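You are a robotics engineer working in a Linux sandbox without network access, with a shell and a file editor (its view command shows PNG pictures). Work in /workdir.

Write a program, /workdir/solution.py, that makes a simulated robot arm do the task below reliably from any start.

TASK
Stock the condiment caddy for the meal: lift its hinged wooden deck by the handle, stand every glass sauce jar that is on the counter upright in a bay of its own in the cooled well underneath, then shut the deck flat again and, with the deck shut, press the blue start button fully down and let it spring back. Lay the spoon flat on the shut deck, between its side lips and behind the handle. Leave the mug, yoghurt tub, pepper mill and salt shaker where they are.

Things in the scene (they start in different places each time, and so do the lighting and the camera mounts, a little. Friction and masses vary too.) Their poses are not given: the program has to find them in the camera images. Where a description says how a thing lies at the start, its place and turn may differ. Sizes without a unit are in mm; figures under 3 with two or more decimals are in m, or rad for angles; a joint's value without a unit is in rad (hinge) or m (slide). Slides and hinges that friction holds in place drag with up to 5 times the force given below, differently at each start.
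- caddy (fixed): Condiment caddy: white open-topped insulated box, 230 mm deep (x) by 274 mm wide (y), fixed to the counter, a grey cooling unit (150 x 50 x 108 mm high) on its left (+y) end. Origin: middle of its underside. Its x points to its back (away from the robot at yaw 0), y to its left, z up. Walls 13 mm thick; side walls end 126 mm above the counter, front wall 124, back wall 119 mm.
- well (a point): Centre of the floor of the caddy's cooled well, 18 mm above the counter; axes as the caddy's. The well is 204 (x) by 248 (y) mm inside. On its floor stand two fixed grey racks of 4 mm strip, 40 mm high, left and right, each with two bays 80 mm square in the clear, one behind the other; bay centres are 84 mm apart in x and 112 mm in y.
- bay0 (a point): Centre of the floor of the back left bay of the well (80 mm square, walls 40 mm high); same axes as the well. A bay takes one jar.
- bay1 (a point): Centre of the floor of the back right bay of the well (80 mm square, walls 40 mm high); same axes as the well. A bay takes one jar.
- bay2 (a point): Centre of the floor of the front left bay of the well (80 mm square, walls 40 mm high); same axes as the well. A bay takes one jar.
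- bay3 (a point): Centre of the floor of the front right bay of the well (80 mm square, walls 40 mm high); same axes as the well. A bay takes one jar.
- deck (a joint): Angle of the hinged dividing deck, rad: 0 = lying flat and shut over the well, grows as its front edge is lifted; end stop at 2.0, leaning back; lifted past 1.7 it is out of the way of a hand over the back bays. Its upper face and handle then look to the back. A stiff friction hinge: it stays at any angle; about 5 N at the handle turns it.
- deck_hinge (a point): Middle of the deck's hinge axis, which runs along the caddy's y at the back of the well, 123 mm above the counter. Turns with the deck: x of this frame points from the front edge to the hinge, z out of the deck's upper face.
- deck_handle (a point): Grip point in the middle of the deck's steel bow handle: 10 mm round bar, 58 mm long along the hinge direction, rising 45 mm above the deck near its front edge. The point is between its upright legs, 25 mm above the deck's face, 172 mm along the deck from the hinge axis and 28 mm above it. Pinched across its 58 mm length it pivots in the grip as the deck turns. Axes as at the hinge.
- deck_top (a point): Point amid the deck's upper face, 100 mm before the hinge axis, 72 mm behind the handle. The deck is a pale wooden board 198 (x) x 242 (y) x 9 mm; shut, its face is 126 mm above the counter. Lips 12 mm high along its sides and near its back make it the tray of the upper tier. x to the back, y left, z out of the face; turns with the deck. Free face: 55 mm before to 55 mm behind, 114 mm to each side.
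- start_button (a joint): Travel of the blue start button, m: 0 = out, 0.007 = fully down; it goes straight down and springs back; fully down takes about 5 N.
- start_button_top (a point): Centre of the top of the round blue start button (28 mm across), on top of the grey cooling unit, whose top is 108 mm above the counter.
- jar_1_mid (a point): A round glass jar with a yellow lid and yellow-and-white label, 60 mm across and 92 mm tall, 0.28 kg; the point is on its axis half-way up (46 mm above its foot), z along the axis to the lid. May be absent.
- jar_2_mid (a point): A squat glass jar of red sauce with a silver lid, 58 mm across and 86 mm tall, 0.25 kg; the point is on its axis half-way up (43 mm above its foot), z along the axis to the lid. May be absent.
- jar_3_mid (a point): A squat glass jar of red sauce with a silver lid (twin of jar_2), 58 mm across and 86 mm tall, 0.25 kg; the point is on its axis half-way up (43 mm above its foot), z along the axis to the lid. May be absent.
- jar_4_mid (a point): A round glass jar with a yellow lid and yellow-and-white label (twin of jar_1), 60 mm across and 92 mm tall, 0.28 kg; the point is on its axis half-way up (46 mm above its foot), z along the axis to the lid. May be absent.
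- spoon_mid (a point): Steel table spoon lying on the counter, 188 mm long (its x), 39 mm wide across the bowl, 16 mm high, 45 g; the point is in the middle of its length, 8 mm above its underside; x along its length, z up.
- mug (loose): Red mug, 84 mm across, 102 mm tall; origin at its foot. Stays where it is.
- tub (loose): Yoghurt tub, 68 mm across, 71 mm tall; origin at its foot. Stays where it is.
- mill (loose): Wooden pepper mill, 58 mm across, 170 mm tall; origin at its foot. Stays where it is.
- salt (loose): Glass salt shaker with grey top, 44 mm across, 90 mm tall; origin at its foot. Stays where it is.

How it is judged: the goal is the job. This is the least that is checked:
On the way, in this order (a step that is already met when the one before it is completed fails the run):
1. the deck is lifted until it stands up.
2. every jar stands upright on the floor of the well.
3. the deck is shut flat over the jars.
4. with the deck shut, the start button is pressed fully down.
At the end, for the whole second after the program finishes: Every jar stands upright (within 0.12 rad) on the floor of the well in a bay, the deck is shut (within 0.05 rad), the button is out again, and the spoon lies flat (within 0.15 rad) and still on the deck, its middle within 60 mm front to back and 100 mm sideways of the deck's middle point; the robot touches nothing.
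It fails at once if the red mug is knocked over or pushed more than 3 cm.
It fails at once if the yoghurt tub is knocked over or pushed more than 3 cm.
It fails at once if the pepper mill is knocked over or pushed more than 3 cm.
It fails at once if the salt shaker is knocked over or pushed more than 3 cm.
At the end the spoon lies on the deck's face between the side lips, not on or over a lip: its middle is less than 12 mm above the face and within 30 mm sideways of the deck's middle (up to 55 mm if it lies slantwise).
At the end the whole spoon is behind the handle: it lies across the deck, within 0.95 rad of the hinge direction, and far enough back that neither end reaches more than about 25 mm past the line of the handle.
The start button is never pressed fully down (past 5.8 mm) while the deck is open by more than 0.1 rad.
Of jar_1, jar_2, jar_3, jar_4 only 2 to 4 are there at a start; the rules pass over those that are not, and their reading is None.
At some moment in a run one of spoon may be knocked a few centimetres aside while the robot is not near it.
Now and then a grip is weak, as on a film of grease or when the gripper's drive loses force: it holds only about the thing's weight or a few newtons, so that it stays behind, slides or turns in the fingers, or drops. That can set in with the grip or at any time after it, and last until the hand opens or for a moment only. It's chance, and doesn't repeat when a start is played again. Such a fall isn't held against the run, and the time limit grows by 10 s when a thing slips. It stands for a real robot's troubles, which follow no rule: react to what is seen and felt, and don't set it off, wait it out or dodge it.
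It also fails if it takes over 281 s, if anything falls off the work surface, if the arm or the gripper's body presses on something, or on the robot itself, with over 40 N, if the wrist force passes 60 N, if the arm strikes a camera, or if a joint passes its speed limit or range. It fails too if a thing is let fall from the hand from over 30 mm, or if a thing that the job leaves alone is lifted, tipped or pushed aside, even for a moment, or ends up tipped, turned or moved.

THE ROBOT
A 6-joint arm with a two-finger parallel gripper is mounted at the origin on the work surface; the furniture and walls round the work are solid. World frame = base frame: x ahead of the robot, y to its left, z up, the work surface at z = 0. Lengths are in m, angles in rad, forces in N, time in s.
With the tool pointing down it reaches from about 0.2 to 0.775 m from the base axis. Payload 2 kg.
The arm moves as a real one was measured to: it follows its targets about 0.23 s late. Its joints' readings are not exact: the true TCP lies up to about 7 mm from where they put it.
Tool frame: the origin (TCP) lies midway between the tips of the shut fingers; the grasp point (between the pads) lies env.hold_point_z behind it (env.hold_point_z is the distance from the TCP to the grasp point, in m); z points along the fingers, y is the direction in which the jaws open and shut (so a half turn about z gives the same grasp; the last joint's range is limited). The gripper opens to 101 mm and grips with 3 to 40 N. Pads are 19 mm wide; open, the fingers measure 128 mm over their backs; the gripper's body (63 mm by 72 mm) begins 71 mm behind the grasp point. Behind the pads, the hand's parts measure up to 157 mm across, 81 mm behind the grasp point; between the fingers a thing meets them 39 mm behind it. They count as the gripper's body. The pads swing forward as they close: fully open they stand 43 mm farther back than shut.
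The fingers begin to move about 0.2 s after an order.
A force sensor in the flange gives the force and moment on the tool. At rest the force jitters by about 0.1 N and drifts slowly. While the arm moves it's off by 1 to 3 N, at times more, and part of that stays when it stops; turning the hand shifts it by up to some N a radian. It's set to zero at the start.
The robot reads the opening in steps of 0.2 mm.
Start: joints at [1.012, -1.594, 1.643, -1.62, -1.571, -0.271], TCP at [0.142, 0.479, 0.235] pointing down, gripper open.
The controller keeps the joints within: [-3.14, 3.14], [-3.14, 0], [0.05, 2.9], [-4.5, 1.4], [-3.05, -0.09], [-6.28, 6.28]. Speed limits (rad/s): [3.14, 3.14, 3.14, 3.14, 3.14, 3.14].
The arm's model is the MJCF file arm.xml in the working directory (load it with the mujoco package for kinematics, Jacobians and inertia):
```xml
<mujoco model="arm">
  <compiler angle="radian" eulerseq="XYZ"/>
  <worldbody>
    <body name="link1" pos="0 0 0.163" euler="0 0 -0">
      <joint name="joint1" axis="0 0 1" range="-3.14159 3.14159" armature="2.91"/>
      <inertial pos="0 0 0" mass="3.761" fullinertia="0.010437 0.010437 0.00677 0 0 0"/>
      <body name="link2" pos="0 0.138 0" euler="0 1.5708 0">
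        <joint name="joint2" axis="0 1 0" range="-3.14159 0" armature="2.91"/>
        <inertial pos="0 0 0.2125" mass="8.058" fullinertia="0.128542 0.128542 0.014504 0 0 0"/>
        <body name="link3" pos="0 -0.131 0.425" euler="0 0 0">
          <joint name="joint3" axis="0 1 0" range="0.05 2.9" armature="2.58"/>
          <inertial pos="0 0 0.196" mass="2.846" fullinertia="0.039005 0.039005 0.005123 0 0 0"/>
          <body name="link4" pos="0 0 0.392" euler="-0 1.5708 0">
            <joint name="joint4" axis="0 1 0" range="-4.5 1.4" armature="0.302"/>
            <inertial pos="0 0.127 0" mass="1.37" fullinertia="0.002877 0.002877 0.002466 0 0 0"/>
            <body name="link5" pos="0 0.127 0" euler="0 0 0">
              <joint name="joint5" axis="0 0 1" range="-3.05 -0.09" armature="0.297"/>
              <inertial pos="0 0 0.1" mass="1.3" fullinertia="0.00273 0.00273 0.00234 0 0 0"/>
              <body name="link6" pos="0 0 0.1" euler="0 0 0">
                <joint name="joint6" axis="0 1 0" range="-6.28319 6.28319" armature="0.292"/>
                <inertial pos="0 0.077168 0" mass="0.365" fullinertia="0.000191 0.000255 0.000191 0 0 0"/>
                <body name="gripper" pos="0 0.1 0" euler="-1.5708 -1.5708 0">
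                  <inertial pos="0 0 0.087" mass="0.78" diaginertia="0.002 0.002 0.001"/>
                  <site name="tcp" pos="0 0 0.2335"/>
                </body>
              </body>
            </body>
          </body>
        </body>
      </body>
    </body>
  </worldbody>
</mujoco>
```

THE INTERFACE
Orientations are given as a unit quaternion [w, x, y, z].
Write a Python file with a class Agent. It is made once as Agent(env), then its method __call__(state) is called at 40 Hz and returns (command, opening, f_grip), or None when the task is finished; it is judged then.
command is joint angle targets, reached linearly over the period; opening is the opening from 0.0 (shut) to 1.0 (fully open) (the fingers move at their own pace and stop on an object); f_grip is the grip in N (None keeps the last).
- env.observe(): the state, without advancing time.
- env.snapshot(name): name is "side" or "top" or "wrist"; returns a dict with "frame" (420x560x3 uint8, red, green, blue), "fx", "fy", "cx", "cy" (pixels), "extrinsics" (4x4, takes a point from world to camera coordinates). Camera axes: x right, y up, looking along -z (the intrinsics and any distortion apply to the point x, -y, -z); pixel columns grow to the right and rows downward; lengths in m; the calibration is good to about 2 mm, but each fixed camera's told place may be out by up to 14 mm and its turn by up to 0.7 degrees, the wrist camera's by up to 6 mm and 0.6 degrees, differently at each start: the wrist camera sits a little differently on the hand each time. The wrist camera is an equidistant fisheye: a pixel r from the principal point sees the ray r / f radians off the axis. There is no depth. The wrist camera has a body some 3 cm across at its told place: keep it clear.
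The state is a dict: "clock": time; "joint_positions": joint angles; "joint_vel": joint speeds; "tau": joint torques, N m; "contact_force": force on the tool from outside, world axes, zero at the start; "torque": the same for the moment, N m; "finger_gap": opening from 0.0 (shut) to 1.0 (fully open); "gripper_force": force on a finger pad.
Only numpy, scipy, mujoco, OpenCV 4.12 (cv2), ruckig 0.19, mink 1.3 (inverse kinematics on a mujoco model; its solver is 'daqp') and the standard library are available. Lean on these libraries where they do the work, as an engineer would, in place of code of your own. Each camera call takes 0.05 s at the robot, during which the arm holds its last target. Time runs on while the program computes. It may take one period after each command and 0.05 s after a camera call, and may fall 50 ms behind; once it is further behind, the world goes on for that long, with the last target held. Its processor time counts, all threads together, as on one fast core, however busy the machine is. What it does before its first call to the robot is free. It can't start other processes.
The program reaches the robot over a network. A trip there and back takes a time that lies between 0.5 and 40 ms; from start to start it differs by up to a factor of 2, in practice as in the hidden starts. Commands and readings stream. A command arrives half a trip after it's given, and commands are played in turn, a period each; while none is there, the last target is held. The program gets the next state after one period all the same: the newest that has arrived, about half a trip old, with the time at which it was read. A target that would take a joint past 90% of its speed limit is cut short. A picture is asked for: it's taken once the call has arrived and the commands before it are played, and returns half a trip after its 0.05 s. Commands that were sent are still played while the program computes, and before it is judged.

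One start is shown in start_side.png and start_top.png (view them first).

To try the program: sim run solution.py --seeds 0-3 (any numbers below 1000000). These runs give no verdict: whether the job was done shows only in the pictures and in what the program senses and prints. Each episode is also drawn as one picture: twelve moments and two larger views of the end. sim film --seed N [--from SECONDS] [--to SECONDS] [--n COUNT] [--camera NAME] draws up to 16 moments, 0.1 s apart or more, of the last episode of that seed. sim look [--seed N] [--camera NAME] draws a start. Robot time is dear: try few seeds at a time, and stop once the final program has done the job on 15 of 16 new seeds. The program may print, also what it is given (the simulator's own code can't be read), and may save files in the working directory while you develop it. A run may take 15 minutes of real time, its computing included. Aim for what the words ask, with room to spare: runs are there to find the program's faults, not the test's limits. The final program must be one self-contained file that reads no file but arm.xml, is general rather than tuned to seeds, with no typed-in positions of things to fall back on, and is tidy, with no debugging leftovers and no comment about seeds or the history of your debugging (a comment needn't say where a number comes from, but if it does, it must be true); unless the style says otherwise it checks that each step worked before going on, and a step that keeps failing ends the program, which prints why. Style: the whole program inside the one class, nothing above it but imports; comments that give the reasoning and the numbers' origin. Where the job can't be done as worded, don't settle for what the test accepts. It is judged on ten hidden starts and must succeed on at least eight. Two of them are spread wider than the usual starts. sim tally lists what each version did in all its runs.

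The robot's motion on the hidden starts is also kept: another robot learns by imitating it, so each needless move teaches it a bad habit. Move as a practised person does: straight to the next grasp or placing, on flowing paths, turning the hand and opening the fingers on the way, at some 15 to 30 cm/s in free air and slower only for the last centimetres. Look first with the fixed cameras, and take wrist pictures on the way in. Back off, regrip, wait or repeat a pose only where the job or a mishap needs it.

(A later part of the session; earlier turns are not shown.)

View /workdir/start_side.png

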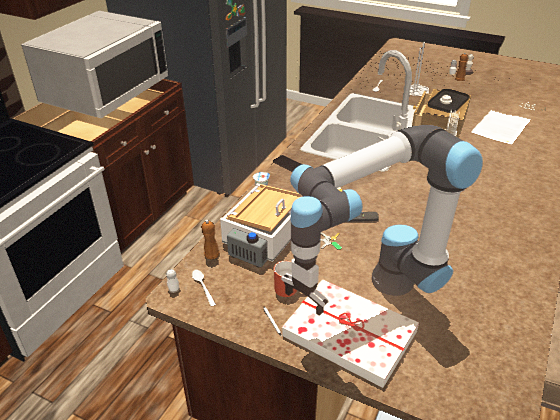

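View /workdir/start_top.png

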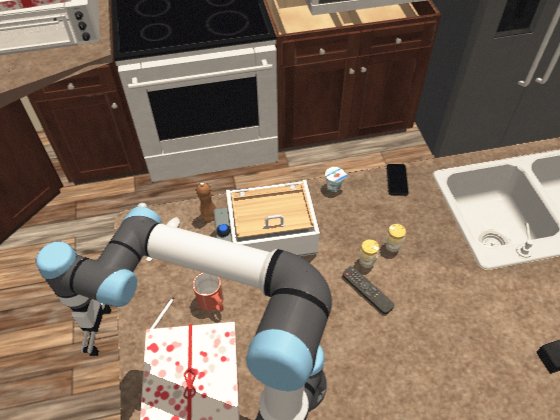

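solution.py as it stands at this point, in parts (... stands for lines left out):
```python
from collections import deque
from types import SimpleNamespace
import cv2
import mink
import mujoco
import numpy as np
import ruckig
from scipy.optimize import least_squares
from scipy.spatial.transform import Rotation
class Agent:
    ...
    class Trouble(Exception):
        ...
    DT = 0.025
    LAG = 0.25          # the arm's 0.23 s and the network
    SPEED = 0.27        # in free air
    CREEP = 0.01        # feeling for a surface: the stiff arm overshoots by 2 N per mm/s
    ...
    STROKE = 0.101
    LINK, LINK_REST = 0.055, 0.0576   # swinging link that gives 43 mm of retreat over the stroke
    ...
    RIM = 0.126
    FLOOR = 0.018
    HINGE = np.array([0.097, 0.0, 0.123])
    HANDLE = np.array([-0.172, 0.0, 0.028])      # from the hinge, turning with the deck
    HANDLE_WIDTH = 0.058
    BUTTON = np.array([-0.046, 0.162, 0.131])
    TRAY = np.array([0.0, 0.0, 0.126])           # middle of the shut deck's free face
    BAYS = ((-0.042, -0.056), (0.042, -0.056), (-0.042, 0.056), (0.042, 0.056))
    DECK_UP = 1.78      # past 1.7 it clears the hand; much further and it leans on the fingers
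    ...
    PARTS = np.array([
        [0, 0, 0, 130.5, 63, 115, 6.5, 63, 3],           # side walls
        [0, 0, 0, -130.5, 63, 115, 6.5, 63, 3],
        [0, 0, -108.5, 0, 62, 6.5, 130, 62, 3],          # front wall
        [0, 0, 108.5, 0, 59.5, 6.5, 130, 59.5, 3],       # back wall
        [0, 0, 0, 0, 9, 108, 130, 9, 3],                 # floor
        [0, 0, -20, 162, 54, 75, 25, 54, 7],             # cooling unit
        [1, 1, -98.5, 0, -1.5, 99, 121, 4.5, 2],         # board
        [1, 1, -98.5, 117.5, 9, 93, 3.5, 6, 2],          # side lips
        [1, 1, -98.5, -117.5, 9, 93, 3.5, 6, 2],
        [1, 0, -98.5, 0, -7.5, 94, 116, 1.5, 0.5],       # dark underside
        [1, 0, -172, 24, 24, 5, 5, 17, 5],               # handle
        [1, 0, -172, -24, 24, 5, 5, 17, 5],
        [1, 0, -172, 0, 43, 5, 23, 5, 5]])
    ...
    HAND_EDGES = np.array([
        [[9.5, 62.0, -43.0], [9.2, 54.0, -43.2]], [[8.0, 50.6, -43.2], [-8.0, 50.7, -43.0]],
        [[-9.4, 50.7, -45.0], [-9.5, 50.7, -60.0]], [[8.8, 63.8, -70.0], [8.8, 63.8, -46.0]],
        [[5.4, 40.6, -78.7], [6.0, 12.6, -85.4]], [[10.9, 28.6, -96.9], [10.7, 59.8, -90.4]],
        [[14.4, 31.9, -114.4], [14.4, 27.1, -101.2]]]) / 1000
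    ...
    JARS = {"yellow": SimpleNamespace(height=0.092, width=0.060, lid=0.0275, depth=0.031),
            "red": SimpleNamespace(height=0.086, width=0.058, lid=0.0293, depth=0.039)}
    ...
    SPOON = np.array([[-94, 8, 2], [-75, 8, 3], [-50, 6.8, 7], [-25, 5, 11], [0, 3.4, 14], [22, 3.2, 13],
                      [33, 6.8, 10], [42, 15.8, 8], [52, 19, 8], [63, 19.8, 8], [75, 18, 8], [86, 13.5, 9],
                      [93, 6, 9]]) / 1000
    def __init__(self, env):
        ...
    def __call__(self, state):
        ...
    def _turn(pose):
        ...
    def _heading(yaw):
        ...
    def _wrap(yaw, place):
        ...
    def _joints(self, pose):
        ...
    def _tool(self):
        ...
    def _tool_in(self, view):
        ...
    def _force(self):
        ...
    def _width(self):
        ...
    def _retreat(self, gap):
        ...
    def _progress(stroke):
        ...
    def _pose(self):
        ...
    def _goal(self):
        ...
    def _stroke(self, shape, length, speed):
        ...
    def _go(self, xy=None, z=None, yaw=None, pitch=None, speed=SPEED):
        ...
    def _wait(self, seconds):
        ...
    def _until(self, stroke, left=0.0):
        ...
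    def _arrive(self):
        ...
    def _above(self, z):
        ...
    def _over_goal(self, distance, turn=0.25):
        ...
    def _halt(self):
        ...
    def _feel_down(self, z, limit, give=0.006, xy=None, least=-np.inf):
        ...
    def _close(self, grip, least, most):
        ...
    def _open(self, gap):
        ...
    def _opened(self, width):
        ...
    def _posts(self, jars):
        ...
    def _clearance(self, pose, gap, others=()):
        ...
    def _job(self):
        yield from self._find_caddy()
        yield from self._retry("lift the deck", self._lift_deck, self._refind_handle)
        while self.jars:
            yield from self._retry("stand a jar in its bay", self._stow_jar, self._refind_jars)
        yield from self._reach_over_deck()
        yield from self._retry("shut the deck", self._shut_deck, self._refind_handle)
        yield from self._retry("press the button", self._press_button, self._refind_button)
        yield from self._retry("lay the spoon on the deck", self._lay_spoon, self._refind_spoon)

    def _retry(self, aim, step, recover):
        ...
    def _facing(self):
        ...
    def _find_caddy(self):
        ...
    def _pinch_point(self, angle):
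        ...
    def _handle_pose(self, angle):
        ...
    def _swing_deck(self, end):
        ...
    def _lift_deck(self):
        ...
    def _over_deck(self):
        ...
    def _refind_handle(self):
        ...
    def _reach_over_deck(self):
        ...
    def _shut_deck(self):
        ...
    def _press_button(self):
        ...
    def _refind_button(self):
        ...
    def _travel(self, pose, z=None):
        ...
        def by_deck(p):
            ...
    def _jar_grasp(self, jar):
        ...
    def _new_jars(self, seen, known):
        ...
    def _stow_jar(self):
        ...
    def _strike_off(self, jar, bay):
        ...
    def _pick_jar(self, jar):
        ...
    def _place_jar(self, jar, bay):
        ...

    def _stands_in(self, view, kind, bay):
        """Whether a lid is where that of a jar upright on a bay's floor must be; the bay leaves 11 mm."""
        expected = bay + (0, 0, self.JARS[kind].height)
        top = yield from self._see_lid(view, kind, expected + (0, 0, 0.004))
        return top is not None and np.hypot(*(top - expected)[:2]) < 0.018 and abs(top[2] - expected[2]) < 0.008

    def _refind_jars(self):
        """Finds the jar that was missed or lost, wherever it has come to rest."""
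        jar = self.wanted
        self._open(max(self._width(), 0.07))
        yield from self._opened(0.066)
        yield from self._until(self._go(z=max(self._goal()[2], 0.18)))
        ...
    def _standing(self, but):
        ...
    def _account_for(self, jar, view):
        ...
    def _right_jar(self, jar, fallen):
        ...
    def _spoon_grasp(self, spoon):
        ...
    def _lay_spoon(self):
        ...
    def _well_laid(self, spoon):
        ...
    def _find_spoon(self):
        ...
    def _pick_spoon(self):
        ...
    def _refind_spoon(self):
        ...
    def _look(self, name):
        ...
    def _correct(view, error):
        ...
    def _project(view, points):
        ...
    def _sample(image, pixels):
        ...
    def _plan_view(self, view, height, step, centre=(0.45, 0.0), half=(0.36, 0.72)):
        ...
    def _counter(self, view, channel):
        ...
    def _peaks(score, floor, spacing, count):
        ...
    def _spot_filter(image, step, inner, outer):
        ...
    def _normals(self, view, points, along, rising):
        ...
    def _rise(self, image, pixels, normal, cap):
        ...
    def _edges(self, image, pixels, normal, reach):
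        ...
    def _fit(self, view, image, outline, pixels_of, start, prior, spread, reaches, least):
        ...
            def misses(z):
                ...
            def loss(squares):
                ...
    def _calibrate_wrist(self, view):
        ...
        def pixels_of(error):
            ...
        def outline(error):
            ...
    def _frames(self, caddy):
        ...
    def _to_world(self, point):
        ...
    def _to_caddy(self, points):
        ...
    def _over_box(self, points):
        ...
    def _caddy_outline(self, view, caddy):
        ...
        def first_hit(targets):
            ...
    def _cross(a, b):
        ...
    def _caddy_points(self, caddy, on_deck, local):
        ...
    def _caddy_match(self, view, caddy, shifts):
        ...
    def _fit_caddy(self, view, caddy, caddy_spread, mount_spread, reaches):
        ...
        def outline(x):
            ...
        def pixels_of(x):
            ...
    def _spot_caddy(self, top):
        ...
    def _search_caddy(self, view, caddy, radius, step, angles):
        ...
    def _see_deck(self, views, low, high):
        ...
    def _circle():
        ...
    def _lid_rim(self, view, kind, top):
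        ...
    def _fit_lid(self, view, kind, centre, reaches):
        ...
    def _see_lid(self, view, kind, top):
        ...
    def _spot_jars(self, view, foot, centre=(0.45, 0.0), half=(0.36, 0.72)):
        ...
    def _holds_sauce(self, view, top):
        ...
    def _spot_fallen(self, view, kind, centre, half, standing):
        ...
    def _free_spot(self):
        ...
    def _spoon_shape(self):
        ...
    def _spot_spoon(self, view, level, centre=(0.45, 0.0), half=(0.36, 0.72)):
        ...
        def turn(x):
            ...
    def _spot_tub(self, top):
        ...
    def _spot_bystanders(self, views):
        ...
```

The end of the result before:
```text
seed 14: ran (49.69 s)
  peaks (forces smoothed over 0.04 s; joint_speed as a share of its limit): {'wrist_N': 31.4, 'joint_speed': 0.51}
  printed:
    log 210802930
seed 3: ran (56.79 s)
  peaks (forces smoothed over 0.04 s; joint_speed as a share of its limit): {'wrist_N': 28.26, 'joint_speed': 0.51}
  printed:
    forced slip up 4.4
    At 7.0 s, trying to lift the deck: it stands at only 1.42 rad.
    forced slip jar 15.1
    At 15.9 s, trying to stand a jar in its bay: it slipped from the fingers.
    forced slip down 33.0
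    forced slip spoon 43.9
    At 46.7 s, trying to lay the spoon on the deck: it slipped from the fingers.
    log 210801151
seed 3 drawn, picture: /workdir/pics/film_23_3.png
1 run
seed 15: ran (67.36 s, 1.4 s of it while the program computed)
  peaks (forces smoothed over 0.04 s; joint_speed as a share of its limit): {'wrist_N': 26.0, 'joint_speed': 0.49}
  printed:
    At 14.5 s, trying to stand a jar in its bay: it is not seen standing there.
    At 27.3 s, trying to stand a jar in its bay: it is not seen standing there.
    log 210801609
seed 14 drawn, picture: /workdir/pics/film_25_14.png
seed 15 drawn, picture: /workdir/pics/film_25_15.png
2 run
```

```bash
cd /workdir && python rep.py 210801609; cat rep.py
```

View /workdir/pics/film_25_15.png

View /workdir/m.png

```text
0.44 _fit_caddy top (([ 0.535 ,  0.0202, -0.    , -0.1378,  0.0732]), 0.79)
0.49 _calibrate_wrist wrist True
0.72 _spot_jars top [(kind='yellow', at=([ 0.4161, -0.4735]), handled=True), (kind='yellow', at=([ 0.4334, -0.3277]), handled=True), (kind='red', at=([ 0.5416, -0.3419]), handled=True), (kind='red', at=([ 0.5321, -0.2347]), handled=True)]
2.77 _fit_caddy wrist (([ 0.5475,  0.0059,  0.0027, -0.1299,  0.0495]), 0.51)
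3.11 _fit_caddy wrist (([ 0.5441,  0.0058,  0.0035, -0.1359, -0.012 ]), 0.68)
3.18 _fit_caddy top (([ 0.5441,  0.0058,  0.0035, -0.1359,  0.0449]), 0.79)
3.26 _fit_caddy side (([ 0.5441,  0.0058,  0.0035, -0.1359,  0.0449]), 0.89)
3.48 _spot_jars wrist [(kind='yellow', at=([ 0.4386, -0.3318]), handled=False), (kind='red', at=([ 0.536 , -0.2369]), handled=False), (kind='red', at=([ 0.547 , -0.3453]), handled=False)]
4.28 _close  None
6.31 _swing_deck  [-4.0966 -1.4068  0.2103]
6.82 _see_deck  1.7500000000000007
6.99 _spot_bystanders  [[(0.6450000000000005), (-0.23699999999999954), 0.036, 0.071], [(0.2940000000000002), (0.24600000000000088), 0.042, 0.102], [(0.6480000000000006), (0.45000000000000107), 0.029, 0.17], [(0.6660000000000006), (0.366000000000001), 0.022, 0.09], [(0.21000000000000013), (0.31800000000000095), 0.022, 0.09]]
7.17 _lift_deck  None
10.75 _close  None
12.26 _see_lid wrist [ 0.5127 -0.1278  0.2485]
14.11 _feel_down  0.06894281166852875
14.54 _see_lid wrist None
15.82 _spot_jars wrist [(kind='yellow', at=([ 0.4347, -0.3273]), handled=False), (kind='red', at=([ 0.5426, -0.3424]), handled=False)]
15.90 _see_lid wrist [ 0.5023 -0.0431  0.0917]
15.97 _see_lid wrist None
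16.05 _see_lid wrist None
16.12 _see_lid wrist None
17.66 _spot_jars wrist [(kind='yellow', at=([ 0.4345, -0.3282]), handled=False), (kind='yellow', at=([ 0.417 , -0.4717]), handled=False), (kind='red', at=([ 0.5429, -0.3432]), handled=False)]
17.73 _see_lid wrist [ 0.5002 -0.044   0.089 ]
17.81 _see_lid wrist None
17.88 _see_lid wrist None
17.96 _see_lid wrist None
18.71 _spot_fallen wrist None
20.67 _spot_jars wrist [(kind='yellow', at=([ 0.4343, -0.3276]), handled=False), (kind='yellow', at=([ 0.4163, -0.4707]), handled=False), (kind='red', at=([ 0.5419, -0.3424]), handled=False)]
20.74 _see_lid wrist [ 0.4951 -0.0419  0.1001]
23.25 _close  None
25.11 _see_lid wrist [ 0.5688 -0.1414  0.2497]
26.91 _feel_down  0.06900412321895685
27.34 _see_lid wrist [ 0.5892 -0.0535  0.096 ]
28.57 _spot_jars wrist []
28.65 _see_lid wrist [ 0.585  -0.0542  0.0934]
28.73 _see_lid wrist None
28.80 _see_lid wrist None
30.28 _spot_jars wrist [(kind='yellow', at=([ 0.4344, -0.3272]), handled=False)]
30.36 _see_lid wrist [ 0.5834 -0.0549  0.0897]
30.43 _see_lid wrist None
30.51 _see_lid wrist None
31.26 _spot_fallen wrist None
33.47 _spot_jars wrist [(kind='yellow', at=([ 0.4162, -0.4701]), handled=False), (kind='yellow', at=([ 0.4342, -0.3275]), handled=False)]
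33.54 _see_lid wrist [ 0.5781 -0.0545  0.1029]
36.02 _close  None
38.31 _see_lid wrist [ 0.495  -0.017   0.2569]
40.03 _feel_down  0.08298233476103359
40.47 _see_lid wrist [0.5098 0.0675 0.1141]
40.47 _stow_jar  None
44.50 _close  None
47.36 _see_lid wrist [ 0.5661 -0.026   0.258 ]
49.06 _feel_down  0.08282047624632385
49.49 _see_lid wrist [0.5923 0.0584 0.1152]
49.49 _stow_jar  None
52.19 _close  None
54.19 _swing_deck  [-3.9353 -0.9441  0.386 ]
55.32 _feel_down  0.1280627421199844
55.73 _see_deck  -0.011999999999999997
55.73 _shut_deck  None
58.18 _feel_down  0.12770063389959577
58.28 _press_button  None
58.38 _spot_spoon side [0.5199 0.2576 0.0036 6.0959]
58.38 _find_spoon  [0.5199 0.2576 0.0036 6.0959]
59.27 _spot_spoon wrist [0.5193 0.2595 0.0048 6.0778]
59.85 _spot_spoon wrist [0.5213 0.2572 0.0041 6.0945]
61.20 _feel_down  None
61.62 _close  None
64.85 _feel_down  0.12969013063402168
66.03 _spot_spoon wrist [0.5439 0.0048 0.1302 4.5796]
66.03 _lay_spoon  None
cpu [0.0221 0.0226 0.0274 0.075  0.3942 0.4086 0.4205 0.4282]
from util import *
import sys,glob,os
def load(n=None):
    f=f'data/run{n}.pkl' if n else max(glob.glob('data/run*.pkl'),key=os.path.getmtime); return pickle.load(open(f,'rb'))
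def plot(L,out,t0=0,t1=1e9):
    L=[l for l in L if t0<=l['clock']<=t1]; t=np.array([l['clock'] for l in L]); X=np.array([fk(l['joint_positions'])[:3,3] for l in L]); F=np.array([l['contact_force'] for l in L])
    v=np.linalg.norm(np.gradient(X,t,axis=0),axis=1)
    rows=[('force',F.T),('z cmd/act',[X[:,2],[l['pose'][2] for l in L]]),('speed',[v]),('gap',[[l['finger_gap']*101 for l in L],[l['gripper_force'] for l in L]])]
    im=np.full((200*len(rows),1900,3),255,'u1'); px=((t-t[0])/(t[-1]-t[0])*1830+60)
    for k,(n,ys) in enumerate(rows):
        ys=np.array(ys,float); lo,hi=ys.min(),ys.max()+1e-9
        for s in range(int(t[0])+1,int(t[-1])+1):
            x=int(np.interp(s,t,px)); cv2.line(im,(x,k*200),(x,k*200+200),(230,230,230)); cv2.putText(im,str(s),(x,k*200+198),0,.35,(0,0,0))
        for g in np.linspace(lo,hi,5): y=int(k*200+185-(g-lo)/(hi-lo)*175); cv2.putText(im,f'{g:.3g}',(0,y+3),0,.4,(0,0,0)); cv2.line(im,(60,y),(1900,y),(235,235,235))
        for y,c in zip(ys,[(0,0,255),(0,160,0),(255,0,0)]): cv2.polylines(im,[np.c_[px,k*200+185-(y-lo)/(hi-lo)*175].astype('i4')],False,c,1,cv2.LINE_AA)
        cv2.putText(im,n,(70,k*200+15),0,.5,(0,0,0))
    cv2.imwrite(out,im)
def sheet(S,out,cols=4,k=.8):
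    ims=[]
    for s in S:
        im=cv2.resize(s['frame'][...,::-1],None,fx=k,fy=k,interpolation=cv2.INTER_AREA); cv2.putText(im,f"{s['t']:.1f} {s['where']}",(3,14),0,.5,(0,255,0)); ims.append(im)
    ims+=[ims[0]*0]*(-len(ims)%cols); cv2.imwrite(out,np.vstack([np.hstack(ims[i:i+cols]) for i in range(0,len(ims),cols)]))
if __name__=='__main__':
    S,L,E=load(sys.argv[1] if len(sys.argv)>1 else None)
    for e in E: print(f'{e[0]:.2f}',e[1],e[2],str(e[3] if e[1]!='_fit_caddy' else (e[3][0],round(float(e[3][2]),2))).replace('np.float64','').replace('namespace','').replace('array',''))
    print('cpu',np.sort([l['cpu'] for l in L])[-8:])
    plot(L,'p.png'); sheet([s for s in S if s['name']=='wrist'],'m.png',5,.68)
```

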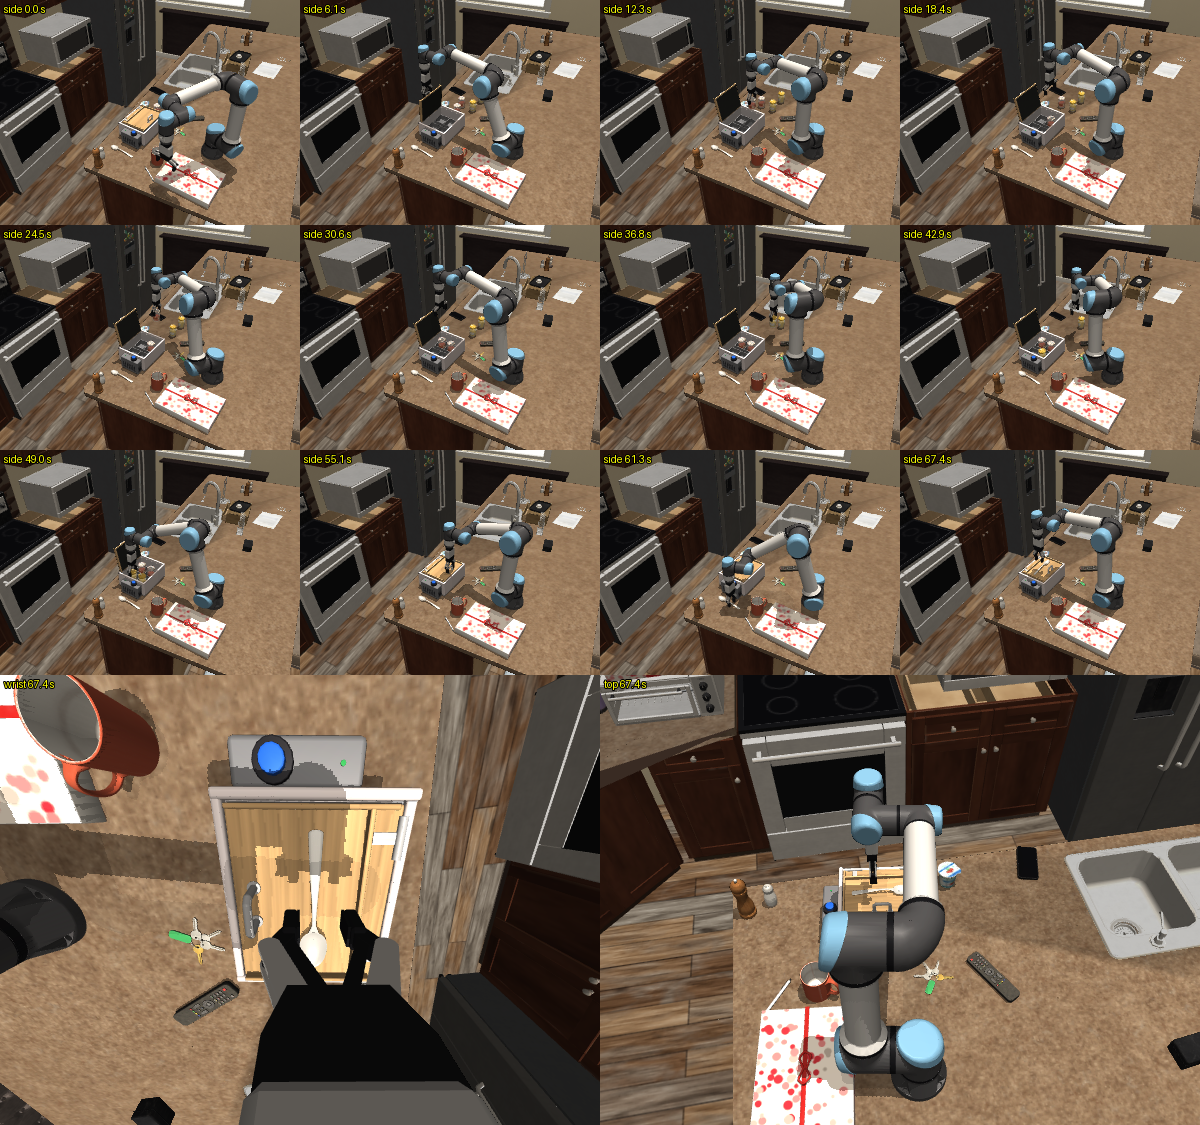

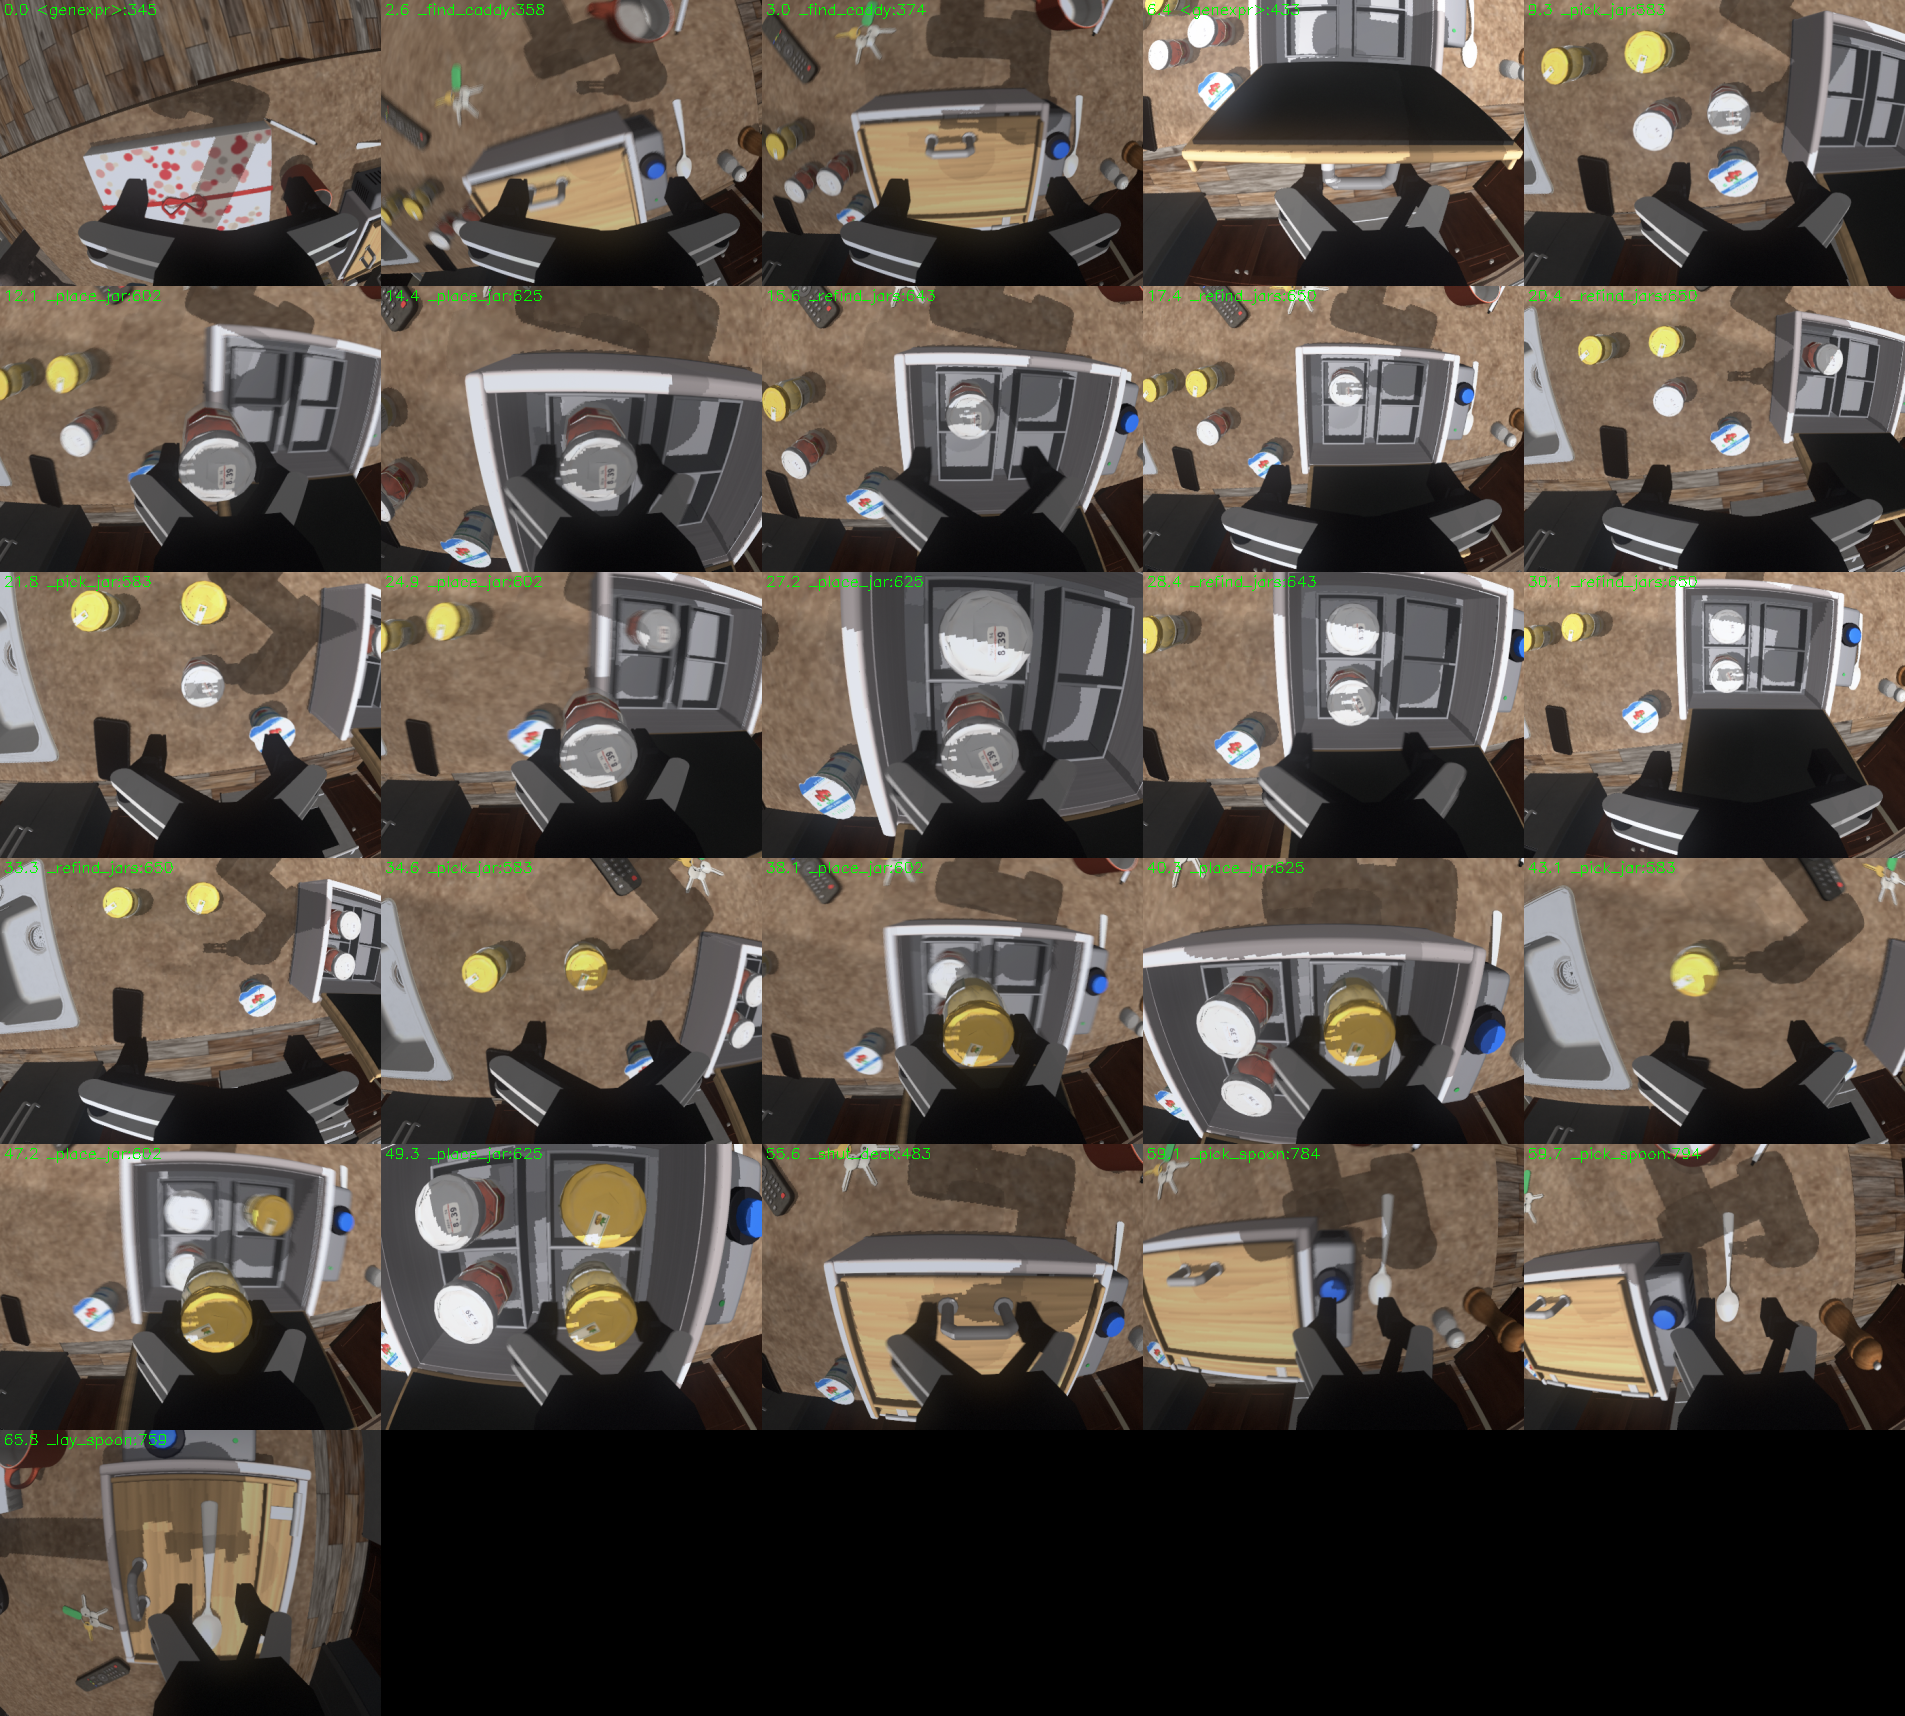

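```bash
cd /workdir && cat off.py; cat > t10.py <<'E'
from off import *
import glob,os,pickle,linecache
fs=sorted(glob.glob('data/run*.pkl'),key=os.path.getmtime)
for f in fs:
    S,L,E=pickle.load(open(f,'rb'))
    print(f,[(s['where'].split(':')[0],round(s['t'],1)) for s in S if 'place_jar' in s['where']][:1],len(S),S[0].keys() if f==fs[-1] else '')
E
python t10.py
```

```text
from util import *
import time
from rep import load as ld
class Env:
    hold_point_z=.015
    def snapshot(s,n): return s.shot
def mk():
    ns={}; exec(open('/workdir/solution.py').read(),ns); a=ns['Agent'](Env())
    a.tool_to_camera=np.linalg.inv(np.array([[0.0002,0.9099,0.4149,0.0957],[1,-0.0003,0.0003,-0.0233],[0.0004,0.4149,-0.9099,-0.1743],[0,0,0,1]])); a.camera=np.array([.0957,-.0233,-.1743]); return a
def view(a,s,n=None):
    if 'mount' in s: a.mount={k:v.copy() for k,v in s['mount'].items()}
    if s.get('caddy') is not None: a.caddy=s['caddy'].copy()
    a.env.shot=s; return a._look(n or s['name'])
TM=[]
def run(g):
    while True:
        t=time.process_time()
        try: next(g); TM.append(time.process_time()-t)
        except StopIteration as e: TM.append(time.process_time()-t); return e.value
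data/run193198302.pkl [] 38 
data/run196948966.pkl [('_place_jar', 14.6)] 49 
data/run199246232.pkl [('_place_jar', 12.1)] 20 
data/run199247680.pkl [('_place_jar', 12.2)] 20 
data/run199246299.pkl [('_place_jar', 12.1)] 20 
data/run199246445.pkl [('_place_jar', 12.1)] 26 
data/run199742648.pkl [('_place_jar', 12.0)] 20 
data/run199724906.pkl [('_place_jar', 11.7)] 23 
data/run201204830.pkl [] 18 
data/run201205003.pkl [] 15 
data/run201206349.pkl [] 15 
data/run201204922.pkl [('_place_jar', 11.7)] 16 
data/run201579290.pkl [] 15 
data/run201630619.pkl [('_place_jar', 12.3)] 16 
data/run205857603.pkl [] 17 
data/run206696434.pkl [('_place_jar', 12.3)] 14 
data/run207953593.pkl [('_place_jar', 26.8)] 30 
data/run207953612.pkl [('_place_jar', 45.1)] 39 
data/run210802930.pkl [('_place_jar', 12.4)] 24 
data/run210801151.pkl [('_place_jar', 20.4)] 34 
data/run210801609.pkl [('_place_jar', 12.1)] 32 dict_keys(['frame', 'fx', 'fy', 'cx', 'cy', 'extrinsics', 'name', 't', 'where', 'width', 'caddy', 'mount'])
```

```bash
cd /workdir && cat > t10.py <<'E'
from off import *
import glob,os,pickle
fs=sorted(glob.glob('data/run*.pkl'),key=os.path.getmtime)[2:]
a=mk(); ims=[]
for f in fs:
    S,L,E=pickle.load(open(f,'rb'))
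    last=None
    for s in S:
        if s['name']!='wrist' or not s['where'].startswith(('_place_jar','_refind_jars')): continue
        v=view(a,s); place,turn=a._tool_in(v)
        cases=[]
        if s['where'].startswith('_place_jar'):
            # colour by the middle of the held lid
            px=a._project(v,place+(0,0,.035)); kind='yellow' if a._sample(v.yellow,px[None])[0]>.4 else 'red'
            if place[2]>.13: cases=[('held',place+(0,0,a.JARS[kind].depth))]
            else:
                bays=[a._to_world(np.r_[b,a.FLOOR]) for b in a.BAYS]; last=min(bays,key=lambda b:np.linalg.norm(b-place))+(0,0,a.JARS[kind].height)
                cases=[('bay',last)]
        elif last is not None and '210801609' in f: cases=[('far',last)]
        for n,exp in cases:
            if kind!='red' and len(sys.argv)<2: continue
            top=run(a._see_lid(v,kind,exp+(0,0,.004*(n!='held'))))
            print(f[-13:-4],round(s['t'],1),n,kind,None if top is None else ((top-exp)*1000).round(1))
            c=a._project(v,exp).astype(int); im=cv2.resize(s['frame'][...,::-1],None,fx=2,fy=2,interpolation=cv2.INTER_CUBIC)
            for t,col in ((exp,(255,0,0)),(top,(0,255,0))):
                if t is not None:
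                    for p in a._project(v,t+a._lid_rim(v,kind,t)): cv2.circle(im,tuple((2*p+.5).round().astype(int)),1,col,-1)
            im=cv2.getRectSubPix(im,(300,300),tuple(2.*c)); cv2.putText(im,f"{f[-7:-4]} {s['t']:.1f} {n}",(3,14),0,.5,(0,255,255)); ims.append(im)
ims=ims[-30:]; ims+=[ims[0]*0]*(-len(ims)%6); cv2.imwrite('m.png',np.vstack([np.hstack(ims[i:i+6]) for i in range(0,len(ims),6)]))
E
sed -i '1a import sys' t10.py; python t10.py
```

View /workdir/m.png

```text
199246232 12.1 held red [ 1.6 -0.2 -1.3]
199246232 14.4 bay red [-0.6  0.   0. ]
199247680 19.8 held red [ 0.4 -0.1 -1.2]
199247680 22.1 bay red [-1.2  0.2  0.1]
199246299 19.5 held red [ 1.2 -0.3 -0.9]
199246299 21.7 bay red [-0.4  0.5 -0.5]
199246445 19.4 held red [ 0.2 -0.3  0. ]
199246445 21.6 bay red [-0.5  0.2  0.5]
199246445 27.4 held red [ 0.1 -0.4  0.5]
199246445 29.7 bay red [-0.3  1.3  0. ]
199742648 12.0 held red [ 1.  -0.3 -0.3]
199742648 14.3 bay red [-0.9  0.3  0.3]
199724906 11.7 held red [ 1.4 -0.2 -0.5]
199724906 14.0 bay red [-0.1  0.5 -0.5]
199724906 27.7 held red [ 0.2 -0.2  0.2]
199724906 29.9 bay red [-0.6  0.1  0.2]
201630619 12.3 held red [-0.  -0.3  0.2]
206696434 12.3 held red [ 1.  -0.2 -4.5]
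207953593 26.8 held red [ 0.7 -0.2 -1.1]
207953593 29.0 bay red [-0.6  0.1  0.1]
207953612 45.1 held red [ 0.9 -0.3 -1.2]
207953612 47.4 bay red [-0.6  0.2  0.1]
207953612 61.8 held red [ 0.9 -0.4 -1. ]
207953612 64.1 bay red [-1.5 -0.2  0.1]
210802930 28.0 held red [ 1.8  0.3 -3.1]
210802930 30.4 bay red [-1.5 -0.9  0.4]
210801151 20.4 held red [ 0.8 -0.2 -1.2]
210801151 22.7 bay red [-0.7 -0.   0.2]
210801609 12.1 held red [ 0.4 -0.3 -1. ]
210801609 14.4 bay red None
210801609 15.6 far red [  7.4   0.9 -15.8]
210801609 17.4 far red [  5.2  -0.  -18.5]
210801609 20.4 far red [ 0.1  2.1 -7.4]
210801609 24.9 held red [ 0.6 -0.5 -0.8]
210801609 27.2 bay red [ 11.    1.8 -11.5]
210801609 28.4 far red [  6.8   1.2 -14.1]
210801609 30.1 far red [  5.3   0.5 -17.7]
210801609 33.3 far red [-0.1  0.9 -4.6]
210801609 49.3 bay red None
```

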